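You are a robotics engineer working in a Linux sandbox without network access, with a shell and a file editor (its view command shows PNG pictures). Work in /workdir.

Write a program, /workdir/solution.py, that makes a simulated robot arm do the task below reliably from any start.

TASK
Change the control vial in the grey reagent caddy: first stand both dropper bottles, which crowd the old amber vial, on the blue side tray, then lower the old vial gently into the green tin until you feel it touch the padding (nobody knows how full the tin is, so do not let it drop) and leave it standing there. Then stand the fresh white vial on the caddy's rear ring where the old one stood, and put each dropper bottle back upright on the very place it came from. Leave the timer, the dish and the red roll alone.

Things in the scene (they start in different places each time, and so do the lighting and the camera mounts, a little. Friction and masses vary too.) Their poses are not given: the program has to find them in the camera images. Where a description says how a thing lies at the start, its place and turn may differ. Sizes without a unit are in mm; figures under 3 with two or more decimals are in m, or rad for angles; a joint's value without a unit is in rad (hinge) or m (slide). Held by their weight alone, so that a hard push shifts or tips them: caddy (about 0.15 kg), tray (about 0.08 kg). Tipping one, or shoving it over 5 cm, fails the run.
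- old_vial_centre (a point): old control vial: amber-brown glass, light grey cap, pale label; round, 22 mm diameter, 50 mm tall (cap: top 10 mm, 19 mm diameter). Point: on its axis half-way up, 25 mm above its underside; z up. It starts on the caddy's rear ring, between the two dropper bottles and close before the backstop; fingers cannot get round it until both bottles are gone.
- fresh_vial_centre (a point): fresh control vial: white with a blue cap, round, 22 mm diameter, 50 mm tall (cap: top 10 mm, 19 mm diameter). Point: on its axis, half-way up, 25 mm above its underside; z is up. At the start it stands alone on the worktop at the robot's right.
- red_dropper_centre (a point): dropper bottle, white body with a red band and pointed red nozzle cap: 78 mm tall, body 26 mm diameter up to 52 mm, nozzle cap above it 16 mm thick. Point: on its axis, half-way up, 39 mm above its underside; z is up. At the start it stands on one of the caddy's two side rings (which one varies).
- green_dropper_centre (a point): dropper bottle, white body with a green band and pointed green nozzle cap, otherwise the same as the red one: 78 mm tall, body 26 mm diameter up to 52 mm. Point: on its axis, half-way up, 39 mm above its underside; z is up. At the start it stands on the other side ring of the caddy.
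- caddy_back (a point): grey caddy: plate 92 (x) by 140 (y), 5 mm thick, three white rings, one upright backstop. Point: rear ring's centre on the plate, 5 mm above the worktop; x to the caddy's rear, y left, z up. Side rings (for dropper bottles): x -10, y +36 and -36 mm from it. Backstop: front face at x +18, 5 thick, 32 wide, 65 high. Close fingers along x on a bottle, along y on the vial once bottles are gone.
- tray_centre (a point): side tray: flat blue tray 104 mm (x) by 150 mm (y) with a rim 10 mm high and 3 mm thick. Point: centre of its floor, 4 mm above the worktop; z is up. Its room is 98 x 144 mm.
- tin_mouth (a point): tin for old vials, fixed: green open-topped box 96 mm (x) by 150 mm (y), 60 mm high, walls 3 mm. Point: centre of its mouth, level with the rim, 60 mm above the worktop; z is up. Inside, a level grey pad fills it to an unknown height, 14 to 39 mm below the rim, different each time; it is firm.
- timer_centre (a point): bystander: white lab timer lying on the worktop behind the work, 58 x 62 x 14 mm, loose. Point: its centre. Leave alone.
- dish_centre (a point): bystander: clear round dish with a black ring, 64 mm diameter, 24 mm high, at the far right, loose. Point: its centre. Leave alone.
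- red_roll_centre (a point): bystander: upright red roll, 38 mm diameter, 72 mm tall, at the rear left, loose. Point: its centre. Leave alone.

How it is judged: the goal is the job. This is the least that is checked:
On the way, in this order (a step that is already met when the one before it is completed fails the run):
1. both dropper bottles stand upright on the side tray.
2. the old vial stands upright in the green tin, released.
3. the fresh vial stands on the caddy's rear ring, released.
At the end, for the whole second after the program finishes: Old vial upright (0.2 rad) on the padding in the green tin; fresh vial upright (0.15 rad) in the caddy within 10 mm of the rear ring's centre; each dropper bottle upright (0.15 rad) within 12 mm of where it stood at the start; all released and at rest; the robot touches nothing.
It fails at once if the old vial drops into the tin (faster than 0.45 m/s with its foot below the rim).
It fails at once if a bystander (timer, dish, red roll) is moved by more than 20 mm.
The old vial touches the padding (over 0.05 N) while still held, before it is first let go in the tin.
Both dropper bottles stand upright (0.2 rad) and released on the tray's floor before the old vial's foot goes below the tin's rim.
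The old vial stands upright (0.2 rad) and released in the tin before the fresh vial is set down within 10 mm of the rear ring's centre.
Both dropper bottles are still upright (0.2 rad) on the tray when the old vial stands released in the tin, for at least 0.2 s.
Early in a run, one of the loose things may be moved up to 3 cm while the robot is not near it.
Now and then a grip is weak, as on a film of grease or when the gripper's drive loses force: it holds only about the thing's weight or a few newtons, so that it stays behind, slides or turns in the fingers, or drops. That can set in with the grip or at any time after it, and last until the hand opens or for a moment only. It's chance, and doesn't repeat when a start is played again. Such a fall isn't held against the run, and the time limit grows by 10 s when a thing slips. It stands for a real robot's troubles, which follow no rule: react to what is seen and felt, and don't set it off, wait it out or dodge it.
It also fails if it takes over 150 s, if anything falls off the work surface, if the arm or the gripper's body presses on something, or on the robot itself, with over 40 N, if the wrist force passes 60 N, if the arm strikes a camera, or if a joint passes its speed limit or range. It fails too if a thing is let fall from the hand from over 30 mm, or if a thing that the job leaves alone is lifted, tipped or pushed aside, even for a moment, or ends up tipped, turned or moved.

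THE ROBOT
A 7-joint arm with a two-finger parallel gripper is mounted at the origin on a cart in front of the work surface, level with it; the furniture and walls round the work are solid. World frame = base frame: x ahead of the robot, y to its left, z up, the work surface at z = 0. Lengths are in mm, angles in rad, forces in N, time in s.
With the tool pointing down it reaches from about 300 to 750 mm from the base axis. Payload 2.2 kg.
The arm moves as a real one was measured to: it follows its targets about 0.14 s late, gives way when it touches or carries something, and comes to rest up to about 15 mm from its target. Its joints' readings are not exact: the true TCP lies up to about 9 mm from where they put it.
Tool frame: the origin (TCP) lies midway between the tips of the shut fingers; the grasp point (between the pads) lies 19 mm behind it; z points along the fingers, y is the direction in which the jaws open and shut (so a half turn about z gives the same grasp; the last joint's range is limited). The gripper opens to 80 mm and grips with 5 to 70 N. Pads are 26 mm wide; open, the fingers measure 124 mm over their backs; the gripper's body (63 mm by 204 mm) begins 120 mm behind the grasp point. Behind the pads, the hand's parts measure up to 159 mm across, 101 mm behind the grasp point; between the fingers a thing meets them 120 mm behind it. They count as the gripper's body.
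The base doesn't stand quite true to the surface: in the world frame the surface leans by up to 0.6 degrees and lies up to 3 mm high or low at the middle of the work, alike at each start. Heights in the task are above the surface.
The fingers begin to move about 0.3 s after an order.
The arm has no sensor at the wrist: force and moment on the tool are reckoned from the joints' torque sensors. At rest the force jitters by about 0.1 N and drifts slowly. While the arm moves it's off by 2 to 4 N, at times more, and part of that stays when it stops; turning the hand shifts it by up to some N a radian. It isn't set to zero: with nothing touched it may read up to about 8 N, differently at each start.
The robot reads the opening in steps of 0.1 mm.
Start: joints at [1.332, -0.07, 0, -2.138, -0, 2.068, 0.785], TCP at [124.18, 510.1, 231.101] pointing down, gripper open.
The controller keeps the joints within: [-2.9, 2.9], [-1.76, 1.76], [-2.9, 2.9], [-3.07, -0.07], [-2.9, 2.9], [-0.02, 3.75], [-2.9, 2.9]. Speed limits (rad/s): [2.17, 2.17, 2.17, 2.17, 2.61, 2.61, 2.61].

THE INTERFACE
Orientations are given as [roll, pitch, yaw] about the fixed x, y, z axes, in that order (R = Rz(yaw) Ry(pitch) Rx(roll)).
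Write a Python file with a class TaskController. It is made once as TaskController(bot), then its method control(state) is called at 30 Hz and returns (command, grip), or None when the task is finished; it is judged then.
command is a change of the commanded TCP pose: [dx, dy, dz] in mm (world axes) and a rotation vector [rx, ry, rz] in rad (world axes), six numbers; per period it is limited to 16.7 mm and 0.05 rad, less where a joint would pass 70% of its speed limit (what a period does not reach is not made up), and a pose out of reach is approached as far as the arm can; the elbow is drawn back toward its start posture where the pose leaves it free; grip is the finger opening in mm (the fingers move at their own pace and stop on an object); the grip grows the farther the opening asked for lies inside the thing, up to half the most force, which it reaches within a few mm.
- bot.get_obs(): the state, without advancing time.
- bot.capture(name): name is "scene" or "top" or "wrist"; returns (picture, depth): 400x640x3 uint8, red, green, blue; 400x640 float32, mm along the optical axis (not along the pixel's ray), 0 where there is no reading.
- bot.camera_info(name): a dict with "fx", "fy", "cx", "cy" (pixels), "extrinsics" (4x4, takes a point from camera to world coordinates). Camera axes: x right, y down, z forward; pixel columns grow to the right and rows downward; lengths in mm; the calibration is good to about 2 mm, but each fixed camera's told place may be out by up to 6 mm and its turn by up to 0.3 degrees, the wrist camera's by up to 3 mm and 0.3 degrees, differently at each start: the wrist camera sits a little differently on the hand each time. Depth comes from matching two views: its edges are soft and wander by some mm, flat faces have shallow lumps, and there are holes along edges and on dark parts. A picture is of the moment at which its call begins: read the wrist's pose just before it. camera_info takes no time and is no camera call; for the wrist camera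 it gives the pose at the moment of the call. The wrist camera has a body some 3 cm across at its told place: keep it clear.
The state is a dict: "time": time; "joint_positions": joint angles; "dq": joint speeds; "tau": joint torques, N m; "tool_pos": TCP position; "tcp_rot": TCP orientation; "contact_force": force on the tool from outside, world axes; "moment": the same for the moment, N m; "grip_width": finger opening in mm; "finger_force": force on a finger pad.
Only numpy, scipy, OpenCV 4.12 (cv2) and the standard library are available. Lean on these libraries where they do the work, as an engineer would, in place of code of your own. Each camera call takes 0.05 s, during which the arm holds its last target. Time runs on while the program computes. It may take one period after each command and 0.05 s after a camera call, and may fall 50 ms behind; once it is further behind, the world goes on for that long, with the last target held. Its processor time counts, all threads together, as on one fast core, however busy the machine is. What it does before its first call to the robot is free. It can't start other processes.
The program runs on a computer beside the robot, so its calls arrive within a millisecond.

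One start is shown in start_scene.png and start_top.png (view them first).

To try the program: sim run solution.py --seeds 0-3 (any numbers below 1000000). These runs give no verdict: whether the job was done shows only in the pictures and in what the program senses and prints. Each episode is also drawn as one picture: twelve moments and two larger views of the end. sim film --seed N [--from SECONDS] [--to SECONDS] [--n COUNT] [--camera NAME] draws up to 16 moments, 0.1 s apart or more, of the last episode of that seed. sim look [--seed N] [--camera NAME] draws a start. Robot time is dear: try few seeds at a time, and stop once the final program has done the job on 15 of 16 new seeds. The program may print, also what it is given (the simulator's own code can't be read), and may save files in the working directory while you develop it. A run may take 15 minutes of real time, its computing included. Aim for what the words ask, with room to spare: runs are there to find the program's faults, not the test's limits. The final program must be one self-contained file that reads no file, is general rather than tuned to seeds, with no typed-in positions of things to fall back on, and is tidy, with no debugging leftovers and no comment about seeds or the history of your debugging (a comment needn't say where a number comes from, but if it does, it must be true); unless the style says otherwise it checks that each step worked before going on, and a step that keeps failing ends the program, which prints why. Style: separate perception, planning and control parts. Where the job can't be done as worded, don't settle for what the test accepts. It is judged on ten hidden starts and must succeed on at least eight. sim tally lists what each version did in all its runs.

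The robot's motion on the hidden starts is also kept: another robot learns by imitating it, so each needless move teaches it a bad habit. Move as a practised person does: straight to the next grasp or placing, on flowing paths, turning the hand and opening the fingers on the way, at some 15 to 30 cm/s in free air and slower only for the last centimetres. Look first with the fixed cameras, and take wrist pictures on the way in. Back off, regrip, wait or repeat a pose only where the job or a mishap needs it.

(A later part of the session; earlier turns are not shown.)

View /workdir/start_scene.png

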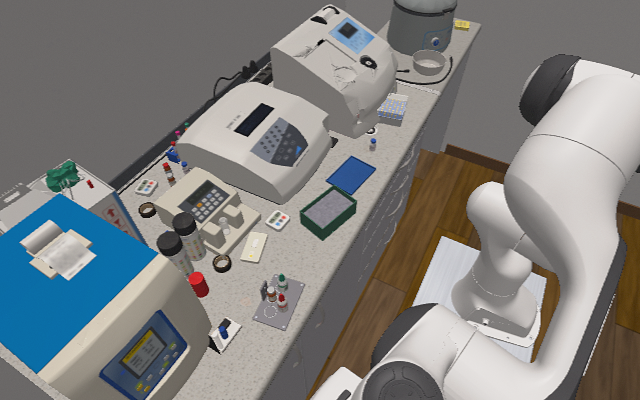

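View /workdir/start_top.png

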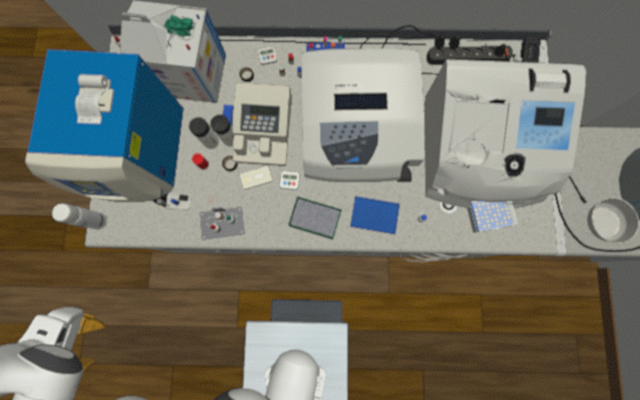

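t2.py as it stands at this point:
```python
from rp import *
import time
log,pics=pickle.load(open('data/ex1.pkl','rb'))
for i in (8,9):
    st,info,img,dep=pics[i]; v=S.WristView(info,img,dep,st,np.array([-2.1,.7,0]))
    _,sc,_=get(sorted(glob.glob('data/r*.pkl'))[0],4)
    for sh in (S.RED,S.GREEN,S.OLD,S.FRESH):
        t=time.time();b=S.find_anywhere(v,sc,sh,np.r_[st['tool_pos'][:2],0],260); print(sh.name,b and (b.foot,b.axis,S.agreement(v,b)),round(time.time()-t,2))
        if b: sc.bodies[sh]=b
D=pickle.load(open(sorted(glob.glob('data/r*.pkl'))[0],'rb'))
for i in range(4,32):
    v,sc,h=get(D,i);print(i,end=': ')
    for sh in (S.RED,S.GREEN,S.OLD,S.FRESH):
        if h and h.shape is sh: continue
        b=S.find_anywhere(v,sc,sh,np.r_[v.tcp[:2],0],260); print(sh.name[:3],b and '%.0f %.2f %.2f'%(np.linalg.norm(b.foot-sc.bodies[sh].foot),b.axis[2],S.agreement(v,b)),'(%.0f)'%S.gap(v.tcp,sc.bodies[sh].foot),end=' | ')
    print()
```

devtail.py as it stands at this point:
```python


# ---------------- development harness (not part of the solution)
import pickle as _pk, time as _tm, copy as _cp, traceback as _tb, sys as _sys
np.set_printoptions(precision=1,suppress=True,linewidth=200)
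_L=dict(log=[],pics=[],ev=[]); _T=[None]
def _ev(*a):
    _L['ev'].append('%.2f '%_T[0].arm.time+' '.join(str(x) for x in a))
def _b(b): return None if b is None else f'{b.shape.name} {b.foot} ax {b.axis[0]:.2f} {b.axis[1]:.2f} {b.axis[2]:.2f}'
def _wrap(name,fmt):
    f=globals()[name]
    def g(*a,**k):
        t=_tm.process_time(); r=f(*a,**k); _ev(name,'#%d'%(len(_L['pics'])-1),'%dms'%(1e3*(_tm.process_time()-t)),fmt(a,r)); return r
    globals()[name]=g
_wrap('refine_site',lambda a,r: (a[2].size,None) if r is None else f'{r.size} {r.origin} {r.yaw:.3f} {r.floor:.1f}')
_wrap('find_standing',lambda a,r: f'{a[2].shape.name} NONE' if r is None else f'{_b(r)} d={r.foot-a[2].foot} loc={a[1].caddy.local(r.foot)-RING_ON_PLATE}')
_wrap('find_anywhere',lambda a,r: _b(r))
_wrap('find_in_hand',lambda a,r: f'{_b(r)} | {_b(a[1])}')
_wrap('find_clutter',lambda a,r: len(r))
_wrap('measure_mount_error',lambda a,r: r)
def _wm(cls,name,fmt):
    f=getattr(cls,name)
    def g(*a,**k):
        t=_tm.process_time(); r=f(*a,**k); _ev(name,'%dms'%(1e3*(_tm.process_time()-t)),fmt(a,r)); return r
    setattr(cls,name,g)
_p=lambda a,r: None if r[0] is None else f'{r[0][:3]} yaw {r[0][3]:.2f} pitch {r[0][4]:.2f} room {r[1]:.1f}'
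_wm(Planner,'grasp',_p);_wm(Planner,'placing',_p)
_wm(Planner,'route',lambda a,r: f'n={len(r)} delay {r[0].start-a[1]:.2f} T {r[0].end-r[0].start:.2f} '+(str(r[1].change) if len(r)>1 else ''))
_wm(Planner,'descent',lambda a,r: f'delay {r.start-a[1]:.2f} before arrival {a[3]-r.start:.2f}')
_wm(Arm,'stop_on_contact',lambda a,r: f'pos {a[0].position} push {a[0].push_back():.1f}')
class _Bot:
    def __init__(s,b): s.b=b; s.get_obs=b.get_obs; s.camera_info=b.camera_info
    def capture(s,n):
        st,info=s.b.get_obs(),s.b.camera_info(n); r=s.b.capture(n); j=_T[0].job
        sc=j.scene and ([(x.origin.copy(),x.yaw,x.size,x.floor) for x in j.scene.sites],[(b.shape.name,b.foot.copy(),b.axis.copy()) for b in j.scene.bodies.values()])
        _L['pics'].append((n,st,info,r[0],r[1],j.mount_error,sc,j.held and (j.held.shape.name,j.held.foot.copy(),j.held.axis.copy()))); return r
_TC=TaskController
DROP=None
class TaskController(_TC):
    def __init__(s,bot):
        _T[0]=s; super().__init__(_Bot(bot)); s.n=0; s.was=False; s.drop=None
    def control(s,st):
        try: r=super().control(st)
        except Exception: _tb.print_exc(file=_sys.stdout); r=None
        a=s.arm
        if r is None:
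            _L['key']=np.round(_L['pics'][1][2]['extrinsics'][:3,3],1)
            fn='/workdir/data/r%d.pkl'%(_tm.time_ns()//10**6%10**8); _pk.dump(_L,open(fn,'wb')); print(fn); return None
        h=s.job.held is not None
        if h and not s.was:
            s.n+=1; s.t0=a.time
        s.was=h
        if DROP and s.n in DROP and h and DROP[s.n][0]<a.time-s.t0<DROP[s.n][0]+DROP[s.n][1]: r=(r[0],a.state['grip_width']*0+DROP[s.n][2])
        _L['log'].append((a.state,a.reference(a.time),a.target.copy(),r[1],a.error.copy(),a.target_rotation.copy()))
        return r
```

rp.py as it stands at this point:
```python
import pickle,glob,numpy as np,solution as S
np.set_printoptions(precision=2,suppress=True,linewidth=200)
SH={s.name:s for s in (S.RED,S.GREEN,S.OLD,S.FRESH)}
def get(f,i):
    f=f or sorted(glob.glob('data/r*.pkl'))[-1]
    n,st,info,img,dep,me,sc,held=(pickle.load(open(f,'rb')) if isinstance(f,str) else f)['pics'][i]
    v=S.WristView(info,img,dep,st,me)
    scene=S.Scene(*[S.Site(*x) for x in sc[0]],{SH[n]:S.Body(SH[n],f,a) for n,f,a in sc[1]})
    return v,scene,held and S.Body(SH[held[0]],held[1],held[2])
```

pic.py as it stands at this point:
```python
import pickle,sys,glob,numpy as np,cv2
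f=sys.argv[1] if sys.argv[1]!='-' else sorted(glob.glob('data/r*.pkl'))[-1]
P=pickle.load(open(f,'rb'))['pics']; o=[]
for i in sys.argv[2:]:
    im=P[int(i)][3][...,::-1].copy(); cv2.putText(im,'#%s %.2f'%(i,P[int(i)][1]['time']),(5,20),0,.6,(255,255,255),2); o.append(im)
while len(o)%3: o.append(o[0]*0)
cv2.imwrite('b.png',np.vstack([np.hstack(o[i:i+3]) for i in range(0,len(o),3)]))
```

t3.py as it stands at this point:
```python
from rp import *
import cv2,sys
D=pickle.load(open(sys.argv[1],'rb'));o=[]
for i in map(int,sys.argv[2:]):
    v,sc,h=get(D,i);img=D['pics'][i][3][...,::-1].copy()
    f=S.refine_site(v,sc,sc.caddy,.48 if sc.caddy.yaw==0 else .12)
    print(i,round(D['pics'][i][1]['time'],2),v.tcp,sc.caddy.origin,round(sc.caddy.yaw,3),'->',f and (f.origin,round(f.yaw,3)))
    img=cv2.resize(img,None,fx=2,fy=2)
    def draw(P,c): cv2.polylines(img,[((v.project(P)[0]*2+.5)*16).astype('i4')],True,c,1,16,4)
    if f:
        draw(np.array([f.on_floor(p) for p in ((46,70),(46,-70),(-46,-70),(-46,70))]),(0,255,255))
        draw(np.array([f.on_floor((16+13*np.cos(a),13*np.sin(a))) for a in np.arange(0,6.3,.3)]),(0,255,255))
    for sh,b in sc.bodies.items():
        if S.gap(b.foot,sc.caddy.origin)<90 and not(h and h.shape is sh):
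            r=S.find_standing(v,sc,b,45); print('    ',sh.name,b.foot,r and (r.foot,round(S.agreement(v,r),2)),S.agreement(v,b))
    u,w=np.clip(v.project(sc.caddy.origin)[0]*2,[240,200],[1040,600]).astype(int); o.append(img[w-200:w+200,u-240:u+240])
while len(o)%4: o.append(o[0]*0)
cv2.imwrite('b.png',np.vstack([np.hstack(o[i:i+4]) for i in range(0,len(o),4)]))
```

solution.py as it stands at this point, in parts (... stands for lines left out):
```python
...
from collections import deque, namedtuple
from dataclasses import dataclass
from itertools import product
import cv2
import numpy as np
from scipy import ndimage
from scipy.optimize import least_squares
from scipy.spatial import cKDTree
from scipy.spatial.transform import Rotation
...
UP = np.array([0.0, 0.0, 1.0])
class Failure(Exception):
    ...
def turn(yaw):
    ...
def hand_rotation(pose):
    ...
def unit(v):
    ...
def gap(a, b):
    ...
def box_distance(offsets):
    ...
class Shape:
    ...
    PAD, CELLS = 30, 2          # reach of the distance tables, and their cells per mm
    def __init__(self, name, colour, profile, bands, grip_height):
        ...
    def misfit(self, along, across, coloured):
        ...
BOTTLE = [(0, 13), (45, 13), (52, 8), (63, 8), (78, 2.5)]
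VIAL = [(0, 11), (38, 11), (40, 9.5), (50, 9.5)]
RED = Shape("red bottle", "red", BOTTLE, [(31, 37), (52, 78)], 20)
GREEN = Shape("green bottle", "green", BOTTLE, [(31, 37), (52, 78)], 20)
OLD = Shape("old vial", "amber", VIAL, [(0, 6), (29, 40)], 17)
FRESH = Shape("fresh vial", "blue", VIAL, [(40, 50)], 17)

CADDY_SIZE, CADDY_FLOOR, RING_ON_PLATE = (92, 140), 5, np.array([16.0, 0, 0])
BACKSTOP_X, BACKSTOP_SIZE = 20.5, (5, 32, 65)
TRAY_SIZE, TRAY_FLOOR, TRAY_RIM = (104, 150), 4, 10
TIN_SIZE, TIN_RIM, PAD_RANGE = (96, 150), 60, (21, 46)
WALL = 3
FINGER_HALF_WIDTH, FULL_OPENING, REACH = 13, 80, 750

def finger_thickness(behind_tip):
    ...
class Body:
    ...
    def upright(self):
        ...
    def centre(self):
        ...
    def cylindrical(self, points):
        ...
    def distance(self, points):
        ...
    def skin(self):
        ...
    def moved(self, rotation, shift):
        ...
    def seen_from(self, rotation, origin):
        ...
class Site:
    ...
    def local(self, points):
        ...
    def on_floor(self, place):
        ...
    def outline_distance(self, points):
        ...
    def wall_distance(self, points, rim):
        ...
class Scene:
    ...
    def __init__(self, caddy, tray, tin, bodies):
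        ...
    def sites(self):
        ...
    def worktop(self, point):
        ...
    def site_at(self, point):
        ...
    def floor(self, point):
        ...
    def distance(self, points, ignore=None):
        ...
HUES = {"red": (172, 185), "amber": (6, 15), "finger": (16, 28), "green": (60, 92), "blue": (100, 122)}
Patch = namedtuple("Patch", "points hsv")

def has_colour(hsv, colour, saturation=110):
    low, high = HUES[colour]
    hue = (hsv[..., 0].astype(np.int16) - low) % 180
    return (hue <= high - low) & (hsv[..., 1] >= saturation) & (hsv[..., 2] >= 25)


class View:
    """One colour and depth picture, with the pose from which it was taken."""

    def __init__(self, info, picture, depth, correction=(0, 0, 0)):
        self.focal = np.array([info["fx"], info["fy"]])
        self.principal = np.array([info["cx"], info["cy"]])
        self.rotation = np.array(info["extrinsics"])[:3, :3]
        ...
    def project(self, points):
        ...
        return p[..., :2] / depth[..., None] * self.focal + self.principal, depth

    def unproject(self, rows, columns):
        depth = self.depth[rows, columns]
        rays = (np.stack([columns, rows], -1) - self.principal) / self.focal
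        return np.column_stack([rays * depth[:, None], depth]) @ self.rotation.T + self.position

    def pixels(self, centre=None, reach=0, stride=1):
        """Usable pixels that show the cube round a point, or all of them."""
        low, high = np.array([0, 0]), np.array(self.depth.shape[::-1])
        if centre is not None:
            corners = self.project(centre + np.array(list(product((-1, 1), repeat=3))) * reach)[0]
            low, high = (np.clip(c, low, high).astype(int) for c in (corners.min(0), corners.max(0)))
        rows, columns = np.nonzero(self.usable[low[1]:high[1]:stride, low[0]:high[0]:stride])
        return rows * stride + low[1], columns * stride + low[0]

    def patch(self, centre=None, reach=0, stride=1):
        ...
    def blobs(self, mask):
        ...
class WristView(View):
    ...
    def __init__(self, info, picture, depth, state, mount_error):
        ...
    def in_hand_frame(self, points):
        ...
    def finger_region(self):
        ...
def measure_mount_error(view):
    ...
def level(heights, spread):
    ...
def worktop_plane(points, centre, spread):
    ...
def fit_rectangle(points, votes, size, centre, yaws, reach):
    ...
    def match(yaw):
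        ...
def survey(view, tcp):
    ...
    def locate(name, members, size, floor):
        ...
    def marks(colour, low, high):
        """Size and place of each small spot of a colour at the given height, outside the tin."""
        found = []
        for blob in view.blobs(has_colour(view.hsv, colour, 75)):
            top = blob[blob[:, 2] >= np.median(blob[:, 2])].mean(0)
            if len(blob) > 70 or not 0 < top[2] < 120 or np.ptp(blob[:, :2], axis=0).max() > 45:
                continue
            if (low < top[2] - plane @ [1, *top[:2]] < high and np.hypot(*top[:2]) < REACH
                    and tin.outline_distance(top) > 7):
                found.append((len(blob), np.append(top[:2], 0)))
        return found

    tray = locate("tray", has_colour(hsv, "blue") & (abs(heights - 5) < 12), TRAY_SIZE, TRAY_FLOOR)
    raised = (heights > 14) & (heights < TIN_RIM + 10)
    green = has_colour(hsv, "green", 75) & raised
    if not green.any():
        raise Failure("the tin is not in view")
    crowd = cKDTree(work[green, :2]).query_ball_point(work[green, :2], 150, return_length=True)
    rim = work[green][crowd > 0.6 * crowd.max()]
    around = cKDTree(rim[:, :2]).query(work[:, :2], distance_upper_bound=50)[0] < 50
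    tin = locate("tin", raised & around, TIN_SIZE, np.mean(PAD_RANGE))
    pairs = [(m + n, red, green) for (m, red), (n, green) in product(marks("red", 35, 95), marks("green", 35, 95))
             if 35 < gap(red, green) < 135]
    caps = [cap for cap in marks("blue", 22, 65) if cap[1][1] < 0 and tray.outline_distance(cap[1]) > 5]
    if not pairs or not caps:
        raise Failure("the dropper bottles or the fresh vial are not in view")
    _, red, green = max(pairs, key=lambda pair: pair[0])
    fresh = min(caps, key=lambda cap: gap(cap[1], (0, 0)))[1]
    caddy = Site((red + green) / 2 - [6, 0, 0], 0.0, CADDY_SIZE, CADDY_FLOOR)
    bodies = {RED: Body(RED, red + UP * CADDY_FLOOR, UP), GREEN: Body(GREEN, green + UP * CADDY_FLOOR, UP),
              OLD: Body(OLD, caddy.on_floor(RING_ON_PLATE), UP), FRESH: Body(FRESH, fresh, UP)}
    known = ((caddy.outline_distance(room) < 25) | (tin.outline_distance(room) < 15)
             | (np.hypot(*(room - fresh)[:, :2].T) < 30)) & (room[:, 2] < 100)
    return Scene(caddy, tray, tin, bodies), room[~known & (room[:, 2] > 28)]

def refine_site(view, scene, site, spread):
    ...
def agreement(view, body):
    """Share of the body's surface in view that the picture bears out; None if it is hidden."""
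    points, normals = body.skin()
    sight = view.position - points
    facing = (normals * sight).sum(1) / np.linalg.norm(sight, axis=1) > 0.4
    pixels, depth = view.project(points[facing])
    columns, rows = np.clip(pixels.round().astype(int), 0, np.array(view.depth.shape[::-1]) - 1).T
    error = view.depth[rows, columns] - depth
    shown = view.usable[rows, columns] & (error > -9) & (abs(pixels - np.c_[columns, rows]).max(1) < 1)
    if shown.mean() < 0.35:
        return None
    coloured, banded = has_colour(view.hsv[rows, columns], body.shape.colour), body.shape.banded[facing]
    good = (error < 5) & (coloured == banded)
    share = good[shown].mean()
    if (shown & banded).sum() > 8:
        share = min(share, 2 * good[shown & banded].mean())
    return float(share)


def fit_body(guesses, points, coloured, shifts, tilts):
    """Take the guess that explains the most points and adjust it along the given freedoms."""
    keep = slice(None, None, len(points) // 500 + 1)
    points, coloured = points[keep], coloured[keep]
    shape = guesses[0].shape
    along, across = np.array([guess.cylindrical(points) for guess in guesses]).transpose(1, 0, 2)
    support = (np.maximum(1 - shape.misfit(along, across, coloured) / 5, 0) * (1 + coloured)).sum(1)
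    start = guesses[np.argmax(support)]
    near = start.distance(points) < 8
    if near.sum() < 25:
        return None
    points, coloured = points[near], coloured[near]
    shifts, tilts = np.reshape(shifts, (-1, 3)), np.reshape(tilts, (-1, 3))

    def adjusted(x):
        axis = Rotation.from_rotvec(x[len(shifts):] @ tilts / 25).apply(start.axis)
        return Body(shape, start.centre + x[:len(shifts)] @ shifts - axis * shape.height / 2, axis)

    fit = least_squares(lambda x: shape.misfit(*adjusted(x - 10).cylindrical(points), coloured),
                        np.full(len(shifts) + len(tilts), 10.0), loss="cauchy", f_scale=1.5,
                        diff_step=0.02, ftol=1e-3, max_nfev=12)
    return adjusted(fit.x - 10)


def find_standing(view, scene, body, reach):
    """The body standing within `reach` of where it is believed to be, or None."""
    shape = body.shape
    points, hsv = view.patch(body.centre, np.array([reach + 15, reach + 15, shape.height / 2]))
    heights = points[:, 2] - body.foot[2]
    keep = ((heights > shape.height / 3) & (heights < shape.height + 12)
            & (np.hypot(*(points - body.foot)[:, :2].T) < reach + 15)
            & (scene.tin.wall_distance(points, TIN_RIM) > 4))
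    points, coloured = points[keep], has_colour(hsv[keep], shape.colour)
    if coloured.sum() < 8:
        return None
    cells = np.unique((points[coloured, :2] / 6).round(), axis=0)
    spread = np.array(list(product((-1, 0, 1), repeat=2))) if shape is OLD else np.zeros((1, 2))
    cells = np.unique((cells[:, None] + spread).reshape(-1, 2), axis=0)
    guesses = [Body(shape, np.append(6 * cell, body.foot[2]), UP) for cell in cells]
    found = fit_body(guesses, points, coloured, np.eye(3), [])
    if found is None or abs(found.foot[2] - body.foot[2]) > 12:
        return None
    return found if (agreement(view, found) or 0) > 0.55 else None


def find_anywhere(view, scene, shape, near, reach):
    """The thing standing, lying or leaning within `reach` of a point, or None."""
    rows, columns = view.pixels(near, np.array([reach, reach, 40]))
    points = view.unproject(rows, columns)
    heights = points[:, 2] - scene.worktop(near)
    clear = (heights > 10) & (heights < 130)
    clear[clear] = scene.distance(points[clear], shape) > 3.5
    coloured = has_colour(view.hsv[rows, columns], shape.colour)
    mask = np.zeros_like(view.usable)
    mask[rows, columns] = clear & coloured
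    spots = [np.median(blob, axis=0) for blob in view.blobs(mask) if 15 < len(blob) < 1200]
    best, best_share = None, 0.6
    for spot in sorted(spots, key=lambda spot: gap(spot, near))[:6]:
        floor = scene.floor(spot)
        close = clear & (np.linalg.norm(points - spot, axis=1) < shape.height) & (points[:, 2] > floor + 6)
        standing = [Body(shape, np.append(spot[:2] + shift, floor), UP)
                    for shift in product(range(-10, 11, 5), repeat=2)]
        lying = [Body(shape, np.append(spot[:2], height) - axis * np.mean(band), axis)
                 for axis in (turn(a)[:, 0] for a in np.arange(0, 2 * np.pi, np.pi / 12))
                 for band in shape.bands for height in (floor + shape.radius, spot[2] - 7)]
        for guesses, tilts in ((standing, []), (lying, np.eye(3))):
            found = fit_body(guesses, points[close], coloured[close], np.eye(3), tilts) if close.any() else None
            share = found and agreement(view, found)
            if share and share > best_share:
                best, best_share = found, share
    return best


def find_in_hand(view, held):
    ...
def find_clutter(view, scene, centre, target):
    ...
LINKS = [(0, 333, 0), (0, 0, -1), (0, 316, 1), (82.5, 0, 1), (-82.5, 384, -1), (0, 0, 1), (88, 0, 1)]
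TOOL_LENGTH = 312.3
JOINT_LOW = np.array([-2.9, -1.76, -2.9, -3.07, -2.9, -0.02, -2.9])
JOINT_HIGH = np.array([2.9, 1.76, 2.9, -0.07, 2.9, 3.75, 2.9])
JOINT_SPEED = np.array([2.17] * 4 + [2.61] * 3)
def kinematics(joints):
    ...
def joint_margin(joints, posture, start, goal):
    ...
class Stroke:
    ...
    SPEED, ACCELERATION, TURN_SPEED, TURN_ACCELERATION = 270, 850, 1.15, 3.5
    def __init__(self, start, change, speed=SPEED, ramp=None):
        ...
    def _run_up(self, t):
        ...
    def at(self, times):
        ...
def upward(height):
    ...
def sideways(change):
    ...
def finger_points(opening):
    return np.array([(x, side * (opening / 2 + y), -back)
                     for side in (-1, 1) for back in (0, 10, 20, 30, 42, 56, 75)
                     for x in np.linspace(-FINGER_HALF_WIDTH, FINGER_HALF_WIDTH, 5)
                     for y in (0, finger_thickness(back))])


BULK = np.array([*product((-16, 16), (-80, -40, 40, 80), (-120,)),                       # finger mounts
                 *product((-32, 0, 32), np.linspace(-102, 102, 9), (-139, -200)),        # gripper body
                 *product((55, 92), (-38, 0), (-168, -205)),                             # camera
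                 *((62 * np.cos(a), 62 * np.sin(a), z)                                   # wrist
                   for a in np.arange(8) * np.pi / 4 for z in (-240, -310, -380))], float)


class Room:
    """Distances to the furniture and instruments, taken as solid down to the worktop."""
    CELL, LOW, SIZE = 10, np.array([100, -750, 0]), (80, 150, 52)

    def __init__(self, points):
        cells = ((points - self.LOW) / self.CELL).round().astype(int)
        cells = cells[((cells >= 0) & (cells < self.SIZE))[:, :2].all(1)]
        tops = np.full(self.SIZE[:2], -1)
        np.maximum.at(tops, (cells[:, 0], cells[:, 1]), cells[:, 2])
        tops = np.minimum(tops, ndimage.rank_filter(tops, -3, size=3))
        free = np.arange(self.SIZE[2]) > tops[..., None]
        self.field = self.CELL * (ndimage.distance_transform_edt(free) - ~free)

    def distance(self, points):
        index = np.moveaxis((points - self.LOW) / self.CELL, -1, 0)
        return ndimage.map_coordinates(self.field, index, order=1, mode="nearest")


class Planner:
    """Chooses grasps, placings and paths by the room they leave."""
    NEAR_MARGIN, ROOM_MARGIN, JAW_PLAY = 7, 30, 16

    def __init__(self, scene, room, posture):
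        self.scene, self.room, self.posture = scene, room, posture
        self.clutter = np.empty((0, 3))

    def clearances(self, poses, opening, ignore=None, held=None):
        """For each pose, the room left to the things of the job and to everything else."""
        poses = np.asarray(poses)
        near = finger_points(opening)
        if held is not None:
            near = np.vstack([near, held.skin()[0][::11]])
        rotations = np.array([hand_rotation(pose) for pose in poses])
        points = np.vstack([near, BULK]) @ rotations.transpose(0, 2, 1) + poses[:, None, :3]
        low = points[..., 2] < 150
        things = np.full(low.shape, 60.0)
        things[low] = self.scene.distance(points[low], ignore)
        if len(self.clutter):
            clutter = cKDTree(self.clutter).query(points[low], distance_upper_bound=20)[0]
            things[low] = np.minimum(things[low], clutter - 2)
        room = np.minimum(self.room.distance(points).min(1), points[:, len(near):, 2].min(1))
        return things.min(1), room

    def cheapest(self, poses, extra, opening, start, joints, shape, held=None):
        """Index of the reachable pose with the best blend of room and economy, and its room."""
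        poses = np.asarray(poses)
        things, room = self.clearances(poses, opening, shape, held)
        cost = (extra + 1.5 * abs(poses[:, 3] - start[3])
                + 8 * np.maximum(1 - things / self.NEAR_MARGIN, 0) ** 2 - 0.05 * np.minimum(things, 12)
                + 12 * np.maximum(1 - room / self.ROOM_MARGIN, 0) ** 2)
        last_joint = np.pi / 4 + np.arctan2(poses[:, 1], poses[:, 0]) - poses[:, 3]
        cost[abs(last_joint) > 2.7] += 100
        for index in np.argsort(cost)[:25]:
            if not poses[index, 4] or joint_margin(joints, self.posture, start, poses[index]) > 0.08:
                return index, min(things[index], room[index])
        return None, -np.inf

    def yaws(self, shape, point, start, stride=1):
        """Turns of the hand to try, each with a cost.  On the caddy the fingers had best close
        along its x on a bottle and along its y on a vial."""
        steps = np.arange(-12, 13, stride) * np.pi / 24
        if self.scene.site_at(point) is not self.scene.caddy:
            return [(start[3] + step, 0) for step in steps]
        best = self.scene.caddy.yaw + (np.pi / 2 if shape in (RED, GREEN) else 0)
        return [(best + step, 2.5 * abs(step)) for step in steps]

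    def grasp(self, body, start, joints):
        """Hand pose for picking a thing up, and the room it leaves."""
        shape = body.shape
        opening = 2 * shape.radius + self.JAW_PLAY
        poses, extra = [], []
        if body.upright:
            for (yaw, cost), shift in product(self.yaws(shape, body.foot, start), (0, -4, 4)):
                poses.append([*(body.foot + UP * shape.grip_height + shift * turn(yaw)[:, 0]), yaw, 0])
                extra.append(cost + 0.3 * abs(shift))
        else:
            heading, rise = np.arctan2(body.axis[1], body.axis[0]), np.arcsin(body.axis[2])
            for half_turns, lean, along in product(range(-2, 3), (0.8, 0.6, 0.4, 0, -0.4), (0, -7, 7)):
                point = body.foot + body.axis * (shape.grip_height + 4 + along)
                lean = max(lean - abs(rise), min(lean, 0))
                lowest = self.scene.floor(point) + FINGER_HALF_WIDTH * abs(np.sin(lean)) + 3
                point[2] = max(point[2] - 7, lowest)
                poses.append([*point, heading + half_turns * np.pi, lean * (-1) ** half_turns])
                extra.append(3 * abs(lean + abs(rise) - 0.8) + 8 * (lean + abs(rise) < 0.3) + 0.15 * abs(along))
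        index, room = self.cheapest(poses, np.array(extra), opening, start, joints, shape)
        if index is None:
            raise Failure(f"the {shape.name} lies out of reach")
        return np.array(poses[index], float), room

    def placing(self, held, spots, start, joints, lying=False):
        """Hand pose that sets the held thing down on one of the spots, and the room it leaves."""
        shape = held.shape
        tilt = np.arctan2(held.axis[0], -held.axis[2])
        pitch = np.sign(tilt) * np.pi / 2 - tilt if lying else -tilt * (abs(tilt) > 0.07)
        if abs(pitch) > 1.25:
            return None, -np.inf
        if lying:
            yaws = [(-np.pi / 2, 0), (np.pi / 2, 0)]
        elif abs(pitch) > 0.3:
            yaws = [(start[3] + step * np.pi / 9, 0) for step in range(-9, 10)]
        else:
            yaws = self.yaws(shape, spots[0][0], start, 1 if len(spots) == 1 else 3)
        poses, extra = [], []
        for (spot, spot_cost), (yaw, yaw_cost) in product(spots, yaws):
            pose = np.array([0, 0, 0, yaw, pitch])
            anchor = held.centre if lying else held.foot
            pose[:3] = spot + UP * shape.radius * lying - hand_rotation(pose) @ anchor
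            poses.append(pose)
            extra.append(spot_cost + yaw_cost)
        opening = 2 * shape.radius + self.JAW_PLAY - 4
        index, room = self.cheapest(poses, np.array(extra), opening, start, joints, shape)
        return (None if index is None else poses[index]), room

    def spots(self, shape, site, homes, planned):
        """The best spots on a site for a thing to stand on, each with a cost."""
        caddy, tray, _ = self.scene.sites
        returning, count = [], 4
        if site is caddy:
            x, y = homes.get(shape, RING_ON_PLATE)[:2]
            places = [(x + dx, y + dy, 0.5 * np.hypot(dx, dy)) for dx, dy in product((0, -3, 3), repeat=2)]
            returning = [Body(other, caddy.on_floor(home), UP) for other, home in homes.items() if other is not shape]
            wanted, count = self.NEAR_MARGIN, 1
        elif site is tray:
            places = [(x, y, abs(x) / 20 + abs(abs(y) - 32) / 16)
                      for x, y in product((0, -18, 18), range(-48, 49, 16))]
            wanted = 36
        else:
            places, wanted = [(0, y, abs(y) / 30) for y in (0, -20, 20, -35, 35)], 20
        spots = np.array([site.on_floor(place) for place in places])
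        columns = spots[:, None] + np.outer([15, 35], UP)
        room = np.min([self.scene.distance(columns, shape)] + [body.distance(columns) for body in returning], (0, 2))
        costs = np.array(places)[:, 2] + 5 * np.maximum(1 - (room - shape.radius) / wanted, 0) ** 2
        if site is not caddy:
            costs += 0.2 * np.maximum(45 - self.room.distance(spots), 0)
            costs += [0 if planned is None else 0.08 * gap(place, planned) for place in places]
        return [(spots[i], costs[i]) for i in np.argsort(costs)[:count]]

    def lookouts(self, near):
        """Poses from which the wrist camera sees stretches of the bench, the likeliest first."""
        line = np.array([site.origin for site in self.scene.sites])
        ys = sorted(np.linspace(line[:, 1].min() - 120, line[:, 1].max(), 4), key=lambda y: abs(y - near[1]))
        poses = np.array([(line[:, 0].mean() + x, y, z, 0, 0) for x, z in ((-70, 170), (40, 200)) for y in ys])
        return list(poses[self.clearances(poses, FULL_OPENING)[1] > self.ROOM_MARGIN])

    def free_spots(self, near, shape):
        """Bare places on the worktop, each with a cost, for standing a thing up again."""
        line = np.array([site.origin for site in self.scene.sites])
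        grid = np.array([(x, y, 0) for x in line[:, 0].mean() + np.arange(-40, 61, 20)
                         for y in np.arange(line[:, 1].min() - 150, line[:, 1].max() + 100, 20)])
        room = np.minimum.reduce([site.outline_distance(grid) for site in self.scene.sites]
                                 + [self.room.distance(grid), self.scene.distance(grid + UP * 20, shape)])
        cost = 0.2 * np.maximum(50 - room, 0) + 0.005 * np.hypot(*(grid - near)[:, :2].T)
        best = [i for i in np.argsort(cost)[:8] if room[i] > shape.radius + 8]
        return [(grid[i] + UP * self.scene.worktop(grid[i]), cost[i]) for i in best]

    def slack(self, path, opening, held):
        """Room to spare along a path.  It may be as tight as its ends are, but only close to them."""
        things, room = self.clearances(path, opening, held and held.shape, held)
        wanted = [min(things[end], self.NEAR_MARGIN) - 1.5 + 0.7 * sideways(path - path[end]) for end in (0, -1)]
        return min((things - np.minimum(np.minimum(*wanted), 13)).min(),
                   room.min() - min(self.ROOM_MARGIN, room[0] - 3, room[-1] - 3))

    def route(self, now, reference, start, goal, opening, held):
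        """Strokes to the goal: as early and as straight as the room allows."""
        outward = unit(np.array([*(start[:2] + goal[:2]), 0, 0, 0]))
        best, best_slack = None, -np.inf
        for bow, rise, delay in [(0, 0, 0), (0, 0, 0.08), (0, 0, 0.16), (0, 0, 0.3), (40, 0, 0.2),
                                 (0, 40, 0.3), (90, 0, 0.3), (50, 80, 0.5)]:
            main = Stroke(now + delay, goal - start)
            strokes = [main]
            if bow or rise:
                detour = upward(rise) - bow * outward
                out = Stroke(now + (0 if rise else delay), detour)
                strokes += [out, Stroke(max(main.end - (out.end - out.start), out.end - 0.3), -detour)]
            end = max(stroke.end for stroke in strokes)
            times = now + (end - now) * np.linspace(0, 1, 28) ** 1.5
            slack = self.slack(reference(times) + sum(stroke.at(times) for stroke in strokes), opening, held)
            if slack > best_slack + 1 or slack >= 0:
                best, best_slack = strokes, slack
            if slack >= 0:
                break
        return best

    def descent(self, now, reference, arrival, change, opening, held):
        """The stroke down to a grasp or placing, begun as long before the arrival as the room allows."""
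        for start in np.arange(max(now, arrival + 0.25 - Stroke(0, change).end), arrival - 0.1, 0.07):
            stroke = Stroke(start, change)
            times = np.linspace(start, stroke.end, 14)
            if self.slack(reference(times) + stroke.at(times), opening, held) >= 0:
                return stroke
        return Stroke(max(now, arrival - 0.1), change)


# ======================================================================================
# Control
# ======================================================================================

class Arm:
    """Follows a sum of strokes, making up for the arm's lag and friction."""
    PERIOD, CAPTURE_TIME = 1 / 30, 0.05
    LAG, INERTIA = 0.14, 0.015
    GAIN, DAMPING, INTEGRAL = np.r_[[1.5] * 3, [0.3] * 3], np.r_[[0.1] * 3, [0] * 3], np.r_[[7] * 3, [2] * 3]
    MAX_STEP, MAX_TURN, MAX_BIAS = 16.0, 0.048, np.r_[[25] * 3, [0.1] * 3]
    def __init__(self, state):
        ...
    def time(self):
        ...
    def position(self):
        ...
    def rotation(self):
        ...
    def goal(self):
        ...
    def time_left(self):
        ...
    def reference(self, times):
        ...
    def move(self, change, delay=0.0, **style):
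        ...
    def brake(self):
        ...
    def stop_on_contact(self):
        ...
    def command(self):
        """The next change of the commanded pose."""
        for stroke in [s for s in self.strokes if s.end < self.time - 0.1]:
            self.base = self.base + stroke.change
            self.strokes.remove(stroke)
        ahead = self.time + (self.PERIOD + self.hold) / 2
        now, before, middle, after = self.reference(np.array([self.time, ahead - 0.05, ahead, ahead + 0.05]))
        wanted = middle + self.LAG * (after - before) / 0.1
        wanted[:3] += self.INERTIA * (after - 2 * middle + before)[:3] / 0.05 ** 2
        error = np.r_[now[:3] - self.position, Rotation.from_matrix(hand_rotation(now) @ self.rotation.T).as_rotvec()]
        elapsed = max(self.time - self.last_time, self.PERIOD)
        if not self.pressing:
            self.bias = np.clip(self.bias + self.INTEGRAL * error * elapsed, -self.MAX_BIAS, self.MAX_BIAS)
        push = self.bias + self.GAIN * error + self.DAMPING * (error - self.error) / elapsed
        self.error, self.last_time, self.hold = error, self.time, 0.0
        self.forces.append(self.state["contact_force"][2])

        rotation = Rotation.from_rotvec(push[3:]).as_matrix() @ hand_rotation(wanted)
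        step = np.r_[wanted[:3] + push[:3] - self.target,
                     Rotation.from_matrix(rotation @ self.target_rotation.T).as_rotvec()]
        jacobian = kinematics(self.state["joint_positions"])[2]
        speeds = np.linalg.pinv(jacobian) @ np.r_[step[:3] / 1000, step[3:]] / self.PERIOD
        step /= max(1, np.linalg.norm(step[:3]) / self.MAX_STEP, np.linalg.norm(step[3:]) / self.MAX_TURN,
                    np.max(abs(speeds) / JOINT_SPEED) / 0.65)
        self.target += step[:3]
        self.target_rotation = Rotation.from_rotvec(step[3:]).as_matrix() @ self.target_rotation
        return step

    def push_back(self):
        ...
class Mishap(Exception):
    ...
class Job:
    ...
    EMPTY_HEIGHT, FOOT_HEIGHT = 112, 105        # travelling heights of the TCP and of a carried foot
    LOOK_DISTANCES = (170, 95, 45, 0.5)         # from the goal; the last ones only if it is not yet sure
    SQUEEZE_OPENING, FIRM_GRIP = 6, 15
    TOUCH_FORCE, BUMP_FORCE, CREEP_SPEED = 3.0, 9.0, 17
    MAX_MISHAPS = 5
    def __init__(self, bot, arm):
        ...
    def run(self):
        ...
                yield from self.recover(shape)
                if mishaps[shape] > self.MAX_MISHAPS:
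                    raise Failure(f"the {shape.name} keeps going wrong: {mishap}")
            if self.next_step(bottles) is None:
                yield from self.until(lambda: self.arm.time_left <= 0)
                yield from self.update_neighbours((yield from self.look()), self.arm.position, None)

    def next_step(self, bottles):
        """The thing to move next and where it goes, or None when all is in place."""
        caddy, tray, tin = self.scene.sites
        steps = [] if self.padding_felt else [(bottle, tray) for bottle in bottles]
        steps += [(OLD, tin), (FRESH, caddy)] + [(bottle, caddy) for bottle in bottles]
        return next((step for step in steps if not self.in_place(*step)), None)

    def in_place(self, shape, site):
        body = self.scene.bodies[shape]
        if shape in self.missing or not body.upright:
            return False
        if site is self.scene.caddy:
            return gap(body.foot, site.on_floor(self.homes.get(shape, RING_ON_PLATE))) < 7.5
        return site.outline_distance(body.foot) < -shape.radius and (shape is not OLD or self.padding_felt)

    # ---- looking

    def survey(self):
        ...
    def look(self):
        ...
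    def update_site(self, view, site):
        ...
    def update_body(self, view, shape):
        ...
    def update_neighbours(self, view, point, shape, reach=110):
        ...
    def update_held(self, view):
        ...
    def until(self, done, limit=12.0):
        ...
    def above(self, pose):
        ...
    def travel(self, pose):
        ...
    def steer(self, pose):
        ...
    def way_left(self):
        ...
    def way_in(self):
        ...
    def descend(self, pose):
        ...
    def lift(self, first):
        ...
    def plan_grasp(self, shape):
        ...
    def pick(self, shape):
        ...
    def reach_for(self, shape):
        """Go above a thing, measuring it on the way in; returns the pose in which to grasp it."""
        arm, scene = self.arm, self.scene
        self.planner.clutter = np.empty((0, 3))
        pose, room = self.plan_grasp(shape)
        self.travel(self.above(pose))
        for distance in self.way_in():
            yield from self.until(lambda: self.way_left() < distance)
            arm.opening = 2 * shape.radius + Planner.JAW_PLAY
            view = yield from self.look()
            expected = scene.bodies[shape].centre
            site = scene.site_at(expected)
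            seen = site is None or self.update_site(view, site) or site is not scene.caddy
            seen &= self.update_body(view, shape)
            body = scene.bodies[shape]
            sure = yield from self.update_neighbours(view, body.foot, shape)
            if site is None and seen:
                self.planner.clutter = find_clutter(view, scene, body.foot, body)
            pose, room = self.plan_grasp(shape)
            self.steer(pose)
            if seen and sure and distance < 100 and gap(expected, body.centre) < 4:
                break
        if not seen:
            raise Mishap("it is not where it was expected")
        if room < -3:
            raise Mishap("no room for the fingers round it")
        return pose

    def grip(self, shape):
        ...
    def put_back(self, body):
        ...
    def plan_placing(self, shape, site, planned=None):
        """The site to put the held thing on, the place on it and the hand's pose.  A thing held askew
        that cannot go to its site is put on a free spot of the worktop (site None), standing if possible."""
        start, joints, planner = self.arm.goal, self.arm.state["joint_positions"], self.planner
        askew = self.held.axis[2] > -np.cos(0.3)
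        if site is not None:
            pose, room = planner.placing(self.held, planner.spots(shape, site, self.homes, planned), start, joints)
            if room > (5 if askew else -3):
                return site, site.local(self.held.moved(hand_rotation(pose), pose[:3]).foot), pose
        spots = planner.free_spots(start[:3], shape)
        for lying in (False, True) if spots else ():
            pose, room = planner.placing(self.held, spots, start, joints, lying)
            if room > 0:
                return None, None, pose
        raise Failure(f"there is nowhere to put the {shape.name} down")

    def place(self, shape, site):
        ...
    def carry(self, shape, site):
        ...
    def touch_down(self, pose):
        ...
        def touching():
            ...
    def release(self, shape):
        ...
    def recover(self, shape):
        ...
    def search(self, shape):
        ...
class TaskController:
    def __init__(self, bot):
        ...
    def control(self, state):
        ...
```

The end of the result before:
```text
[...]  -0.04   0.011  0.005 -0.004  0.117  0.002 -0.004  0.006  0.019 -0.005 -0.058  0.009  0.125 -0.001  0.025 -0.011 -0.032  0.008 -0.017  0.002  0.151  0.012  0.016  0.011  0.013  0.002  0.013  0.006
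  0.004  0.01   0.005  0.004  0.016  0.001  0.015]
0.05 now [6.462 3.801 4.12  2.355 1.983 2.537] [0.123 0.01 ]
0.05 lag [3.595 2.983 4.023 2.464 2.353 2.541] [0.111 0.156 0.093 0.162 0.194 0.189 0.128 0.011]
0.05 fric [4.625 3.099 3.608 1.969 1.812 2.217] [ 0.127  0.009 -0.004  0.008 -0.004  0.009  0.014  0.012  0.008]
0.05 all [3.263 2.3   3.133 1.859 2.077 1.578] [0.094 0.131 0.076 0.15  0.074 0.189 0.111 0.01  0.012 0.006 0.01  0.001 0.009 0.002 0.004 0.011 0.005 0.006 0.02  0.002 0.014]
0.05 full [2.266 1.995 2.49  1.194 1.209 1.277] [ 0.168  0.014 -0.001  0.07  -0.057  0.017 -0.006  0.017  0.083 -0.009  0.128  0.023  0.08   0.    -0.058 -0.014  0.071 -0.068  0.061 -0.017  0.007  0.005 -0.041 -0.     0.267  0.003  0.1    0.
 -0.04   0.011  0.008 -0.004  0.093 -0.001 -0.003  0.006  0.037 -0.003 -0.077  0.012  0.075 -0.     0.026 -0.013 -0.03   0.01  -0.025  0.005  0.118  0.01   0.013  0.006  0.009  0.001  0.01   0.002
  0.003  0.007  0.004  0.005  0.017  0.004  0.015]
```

```bash
cd /workdir; cat > ed.py <<'E'
s=open('/workdir/solution.py').read()
def rep(a,b):
    global s
    assert s.count(a)>=1,a
    s=s.replace(a,b)
def between(a,b,new):
    global s
    i=s.index(a); j=s.index(b,i); s=s[:i]+new+s[j:]
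def save(): open('/workdir/solution.py','w').write(s)
E
python3 - <<'E'
exec(open('ed.py').read())
rep("np.array([16.0, 0, 0])","np.array([20.0, 0, 0])")
rep("/ 2 - [6, 0, 0]","/ 2 - [10, 0, 0]")
between("HUES = {","class View:",'''COLOURS = {"red": (172, 185, 85), "amber": (6, 15, 85), "finger": (16, 28, 110),     # hues, least saturation
           "green": (60, 92, 65), "blue": (100, 122, 85)}
Patch = namedtuple("Patch", "points hsv")


def has_colour(hsv, colour):
    low, high, saturation = COLOURS[colour]
    hue = (hsv[..., 0].astype(np.int16) - low) % 180
    return (hue <= high - low) & (hsv[..., 1] >= saturation) & (hsv[..., 2] >= 25)


''')
rep('colour, 75)','colour)');rep('"green", 75)','"green")')
rep('''    def pixels(self''','''    def readings(self, points):
        """For points in space: whether they have a reading, how far behind them it lies, and its colour."""
        pixels, depth = self.project(points)
        inside = np.clip(pixels.round().astype(int), 0, np.array(self.depth.shape[::-1]) - 1)
        index = inside[:, 1], inside[:, 0]
        return self.usable[index] & (abs(pixels - inside).max(1) < 1), self.depth[index] - depth, self.hsv[index]

    def pixels(self''')
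between("    pixels, depth = view.project(points[facing])","def fit_body",'''    valid, behind, hsv = view.readings(points[facing])
    shown = valid & (behind > -8)
    if shown.mean() < 0.35:
        return None
    shares = [np.mean(behind[shown] < 5)]
    coloured, banded = has_colour(hsv[shown], body.shape.colour), body.shape.banded[facing][shown]
    for part, right in ((banded, coloured), (~banded, ~coloured)):
        if part.mean() > 0.25 or part.sum() > 40:
            shares.append(1.6 * right[part].mean())
    return float(min(shares))


def stands_out(view, body):
    """Whether the picture shows free space beside the body, so that it is no part of something larger."""
    side = np.cross(body.axis, unit(view.position - body.centre))
    side = unit(side) if np.linalg.norm(side) > 0.05 else np.array([1.0, 0, 0])
    beside = [body.foot + body.axis * along + side * sign * (body.shape.radius + 7)
              for along in np.linspace(0.2, 0.9, 8) * body.shape.height for sign in (-1, 1)]
    valid, behind, _ = view.readings(np.array(beside))
    return (behind[valid] > 2).sum() >= max(0.4 * valid.sum(), 3)


''')
rep('''    if coloured.sum() < 8:
        return None
    cells''','''    if len(points) < 25:
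        return None
    cells''')
rep("guesses = [Body(shape, np.append(6 * cell","guesses = [body] + [Body(shape, np.append(6 * cell")
rep('''    return found if (agreement(view, found) or 0) > 0.55 else None''','''    return found if (agreement(view, found) or 0) > 0.65 else None''')
rep('''            share = found and agreement(view, found)
            if share and share > best_share:
                best, best_share = found, share
''','''            if found is None or found.centre[2] < scene.floor(found.centre) + shape.radius - 4:
                continue
            share = agreement(view, found) or 0
            support = share * np.sum(shape.misfit(*found.cylindrical(points[close]), coloured[close]) < 2.5)
            if share > 0.7 and support > best_support and stands_out(view, found):
                best, best_support = found, support
''')
rep("best, best_share = None, 0.6","best, best_support = None, 80")
# solid fingers
rep('''                     for y in (0, finger_thickness(back))])


BULK''','''                     for y in np.linspace(0, finger_thickness(back), 2 + back // 14)])


BULK''')
rep("- 0.05 * np.minimum(things, 12)","- 0.05 * np.minimum(things, 12)\n                + 20 * (things < 0)")
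rep('''        if room < -3:
            raise Mishap("no room''','''        if room < -1:
            raise Mishap("no room''')
rep("if room > (5 if askew else -3)","if room > (5 if askew else -1)")
between("    def next_step(","    def in_place(",'''    def next_step(self, bottles):
        """The thing to move next and where it goes, or None when all is in place."""
        caddy, tray, tin = self.scene.sites
        vials = [(OLD, tin), (FRESH, caddy)]
        if all(self.in_place(*step) for step in vials):
            steps = [(bottle, caddy) for bottle in bottles]
        else:
            steps = [(bottle, tray) for bottle in bottles] + vials
        lost = [step for step in vials if step[0] in self.missing and self.padding_felt]
        return next((step for step in lost + steps if not self.in_place(*step)), None)

''')
rep("RING_ON_PLATE))) < 7.5","RING_ON_PLATE))) < (10 if shape in self.homes else 8.5)")
# joint-wise feed-forward
between("    LAG, INERTIA = ","    GAIN,",'''    # Measured for each joint: lag (s), inertia over stiffness (s^2) and friction over stiffness (rad).
    LAG = np.array([0.125, 0.147, 0.11, 0.175, 0.12, 0.21, 0.145])
    INERTIA = np.array([0.012, 0.016, 0.011, 0.013, 0.001, 0.013, 0.006])
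    FRICTION = np.array([0.004, 0.01, 0.004, 0.004, 0.012, 0.0, 0.012])
''')
between("        ahead = self.time + (self.PERIOD","        self.target += step[:3]",'''        jacobian = kinematics(self.state["joint_positions"])[2] * np.r_[[1000] * 3, [1] * 3][:, None]
        inverse = np.linalg.pinv(jacobian)
        ahead = self.time + (self.PERIOD + self.hold) / 2
        now, before, wanted, after = self.reference(np.array([self.time, ahead - 0.05, ahead, ahead + 0.05]))
        twist = np.zeros((6, 5))
        twist[:3, :3], twist[3:, 3], twist[3:, 4] = np.eye(3), UP, turn(wanted[3])[:, 1]
        speed = inverse @ twist @ (after - before) / 0.1
        acceleration = inverse @ twist @ (after - 2 * wanted + before) / 0.05 ** 2
        lead = jacobian @ (self.LAG * speed + self.INERTIA * acceleration + self.FRICTION * np.tanh(speed / 0.04))

        error = np.r_[now[:3] - self.position, Rotation.from_matrix(hand_rotation(now) @ self.rotation.T).as_rotvec()]
        elapsed = max(self.time - self.last_time, self.PERIOD)
        if not self.pressing:
            self.bias = np.clip(self.bias + self.INTEGRAL * error * elapsed, -self.MAX_BIAS, self.MAX_BIAS)
        push = lead + self.bias + self.GAIN * error + self.DAMPING * (error - self.error) / elapsed
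        self.error, self.last_time, self.hold = error, self.time, 0.0
        self.forces.append(self.state["contact_force"][2])

        rotation = Rotation.from_rotvec(push[3:]).as_matrix() @ hand_rotation(wanted)
        step = np.r_[wanted[:3] + push[:3] - self.target,
                     Rotation.from_matrix(rotation @ self.target_rotation.T).as_rotvec()]
        step /= max(1, np.linalg.norm(step[:3]) / self.MAX_STEP, np.linalg.norm(step[3:]) / self.MAX_TURN,
                    np.max(abs(inverse @ step) / JOINT_SPEED) / self.PERIOD / 0.65)
''')
save()
d=open('devtail.py').read()
d=d.replace("(n,st,info,r[0],r[1],j.mount","(n,st,info,r[0],(np.minimum(r[1],4000)*16).astype('u2'),j.mount")
d=d.replace("fn='/workdir/data/r%d.pkl'%(_tm.time_ns()//10**6%10**8); _pk.dump(_L,open(fn,'wb')); print(fn); return None",
"""fn='/workdir/data/r%d.pkl'%(_tm.time_ns()//10**6%10**8); P=_L['pics']
            for k in range(0,len(P),45): _pk.dump(P[k:k+45],open(fn+'.%d'%(k//45),'wb'))
            _L['pics']=None; _pk.dump(_L,open(fn,'wb')); print(fn); return None""")
d=d.replace("        a=s.arm\n","        a=s.arm\n        if a.time>TMAX: r=None\n").replace("DROP=None","DROP=None; TMAX=90")
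open('devtail.py','w').write(d)
r=open('rp.py').read()
r=r.replace("def get(f,i):\n    f=f or sorted(glob.glob('data/r*.pkl'))[-1]\n","""def load(f=None):
    f=f if f and f!='-' else sorted(glob.glob('data/r*.pkl'))[-1]
    D=pickle.load(open(f,'rb'))
    if D['pics'] is None: D['pics']=[p[:4]+(p[4].astype('f4')/16,)+p[5:] for g in sorted(glob.glob(f+'.*')) for p in pickle.load(open(g,'rb'))]
    return D
def get(f,i):
""").replace("(pickle.load(open(f,'rb')) if isinstance(f,str) else f)","(f if isinstance(f,dict) else load(f))")
open('rp.py','w').write(r)
E
sed -i "s/^P=pickle.load(open(f,'rb'))\['pics'\]/import rp; P=rp.load(f)['pics']/" pic.py; sed -i "s/pickle.load(open(sys.argv\[1\],'rb'))/load(sys.argv[1])/" t3.py
python3 t2.py | cut -c1-130; python3 t3.py data/r30217338.pkl 2 3 4 5 6 7
```

```text
red bottle (array([ 482.93, -200.44,   19.07]), array([-0.1 , -1.  , -0.01]), 0.9528619528619529) 0.12
green bottle (array([ 451.16, -247.92,    5.7 ]), array([0., 0., 1.]), 0.9294117647058824) 0.1
old vial (array([ 454.13, -208.35,    4.76]), array([0., 0., 1.]), 0.875) 0.06
fresh vial None 0.06
red bottle (array([ 483.02, -200.98,   19.26]), array([-0.1 , -0.99, -0.01]), 0.9583333333333334) 0.1
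green bottle (array([ 451.32, -247.97,    5.47]), array([0., 0., 1.]), 0.9777777777777777) 0.1
old vial (array([ 454.11, -208.31,    4.59]), array([0., 0., 1.]), 0.869281045751634) 0.07
fresh vial None 0.07
4: red None (109) | old 2 1.00 0.91 (137) | fre None (267) | 
5: red 4 1.00 0.99 (211) | old None (241) | fre None (366) | 
6: red None (301) | gre 1 1.00 0.94 (3) | old None (333) | fre None (450) | 
7: red 2 1.00 0.98 (122) | gre None (179) | old 2 1.00 0.89 (154) | fre None (275) | 
8: red 1 1.00 0.94 (36) | gre None (265) | old 1 1.00 0.86 (68) | fre None (194) | 
9: gre None (190) | old 1 1.00 0.90 (143) | fre None (266) | 
10: gre 1 1.00 0.91 (94) | old None (240) | fre None (363) | 
11: red 1 1.00 0.98 (3) | gre 0 1.00 0.93 (63) | old None (270) | fre None (391) | 
12: red 2 1.00 0.98 (167) | gre 1 1.00 0.99 (230) | old 2 1.00 0.97 (103) | fre 7 1.00 0.91 (234) | 
13: red 2 1.00 0.99 (239) | gre 2 1.00 1.00 (302) | old 1 1.00 0.77 (29) | fre 7 1.00 0.88 (169) | 
14: red 5 1.00 0.94 (103) | gre 2 1.00 0.92 (46) | fre 726 1.00 0.77 (494) | 
15: red 3 1.00 0.98 (186) | gre 3 1.00 1.00 (125) | fre None (576) | 
16: red 3 1.00 1.00 (218) | gre 3 1.00 0.99 (156) | old 2 1.00 0.82 (5) | fre 463 -0.11 0.83 (607) | 
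17: red 3 1.00 0.98 (260) | gre 2 1.00 0.99 (319) | old None (476) | fre 8 1.00 0.91 (131) | 
18: red None (393) | gre None (453) | old None (609) | fre 2 1.00 0.70 (7) | 
19: red None (363) | gre None (423) | old None (580) | 
20: red 3 1.00 0.97 (297) | gre 3 1.00 0.99 (359) | old None (516) | 
21: red 3 1.00 1.00 (278) | gre None (340) | old None (496) | fre 0 1.00 0.80 (4) | 
22: red 1 1.00 0.96 (63) | gre 1 1.00 0.98 (124) | old 3 1.00 0.93 (280) | fre 3 1.00 0.91 (215) | 
23: red 1 1.00 0.95 (28) | gre 1 1.00 0.97 (37) | old 2 1.00 0.91 (193) | fre None (303) | 
24: red 2 1.00 0.99 (203) | old None (422) | fre None (76) | 
25: red None (270) | old None (488) | fre 0 1.00 0.73 (24) | 
26: red None (310) | gre 0 1.00 0.99 (4) | old None (528) | fre 1 1.00 0.70 (38) | 
27: red 2 1.00 0.93 (122) | gre 3 1.00 0.99 (190) | old None (340) | fre None (156) | 
28: red 1 1.00 0.92 (34) | gre None (278) | old None (252) | fre None (244) | 
29: gre 3 1.00 1.00 (201) | old None (330) | fre 2 1.00 0.87 (166) | 
30: gre None (103) | old None (428) | fre None (67) | 
31: red 1 1.00 0.96 (3) | gre 3 1.00 0.98 (77) | old None (457) | fre 3 1.00 0.75 (38) | 
2 1.55 [335.41 350.47 158.25] [440.96 294.69   0.  ] 0.0 -> (array([462.51, 287.24,   3.26]), 0.268)
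     red bottle [432.38 329.61   5.  ] (array([440.85, 324.58,   8.78]), 0.93) 0.061855670103092786
     green bottle [461.53 259.76   5.  ] None None
     old vial [456.96 294.69   5.  ] (array([480.71, 292.7 ,   7.98]), 0.85) 0.0
3 1.83 [393.93 307.12 136.58] [462.51 287.24   3.26] 0.268 -> (array([461.98, 286.52,   3.18]), 0.269)
     red bottle [440.7  324.63   8.6 ] (array([440.53, 323.9 ,   8.08]), 0.87) 0.8636363636363636
     green bottle [461.53 259.76   8.26] None None
     old vial [480.95 292.72   8.06] (array([480.67, 292.23,   7.72]), 0.77) 0.75
4 2.02 [431.75 279.01 121.51] [461.98 286.52   3.18] 0.269 -> (array([461.44, 286.38,   2.97]), 0.266)
     red bottle [440.45 324.03   7.74] (array([440.19, 323.6 ,   7.8 ]), 0.92) 0.9108910891089109
     green bottle [461.02 259.05   8.18] (array([469.62, 252.61,   8.73]), 1.0) 0.12643678160919541
     old vial [480.56 292.16   7.7 ] (array([480.72, 291.95,   7.39]), 0.7) 0.6710526315789473
5 2.37 [460.88 259.3  110.84] [461.44 286.38   2.97] 0.266 -> (array([461.11, 286.12,   2.72]), 0.265)
     red bottle [440.18 323.4    8.15] (array([439.61, 323.31,   7.72]), 0.91) 0.9529411764705882
     green bottle [460.4  258.9    7.97] (array([469.38, 252.19,   7.96]), 0.93) 0.15294117647058825
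     old vial [480.67 291.89   7.4 ] (array([480.53, 291.32,   7.13]), 0.71) 0.7468354430379747
6 2.85 [462.64 260.12 112.1 ] [461.11 286.12   2.72] 0.265 -> (array([461.11, 286.12,   2.74]), 0.265)
     red bottle [439.5  323.33   7.73] (array([439.49, 322.84,   7.94]), 0.93) 0.8941176470588236
     green bottle [460.03 258.64   7.72] (array([469.36, 252.15,   8.41]), 0.92) 0.13095238095238096
     old vial [480.23 291.27   7.  ] (array([480.63, 291.13,   7.07]), 0.71) 0.7948717948717948
7 4.67 [402.96 285.68 170.04] [461.11 286.12   2.72] 0.265 -> (array([461.95, 286.88,   3.17]), 0.271)
     red bottle [439.5  323.33   7.73] (array([440.9 , 323.52,   7.99]), 0.87) 0.7843137254901961
     green bottle [460.03 258.64   7.72] (array([470.31, 251.94,   9.33]), 0.87) 0.0
     old vial [480.23 291.27   7.  ] None 0.24615384615384617
```

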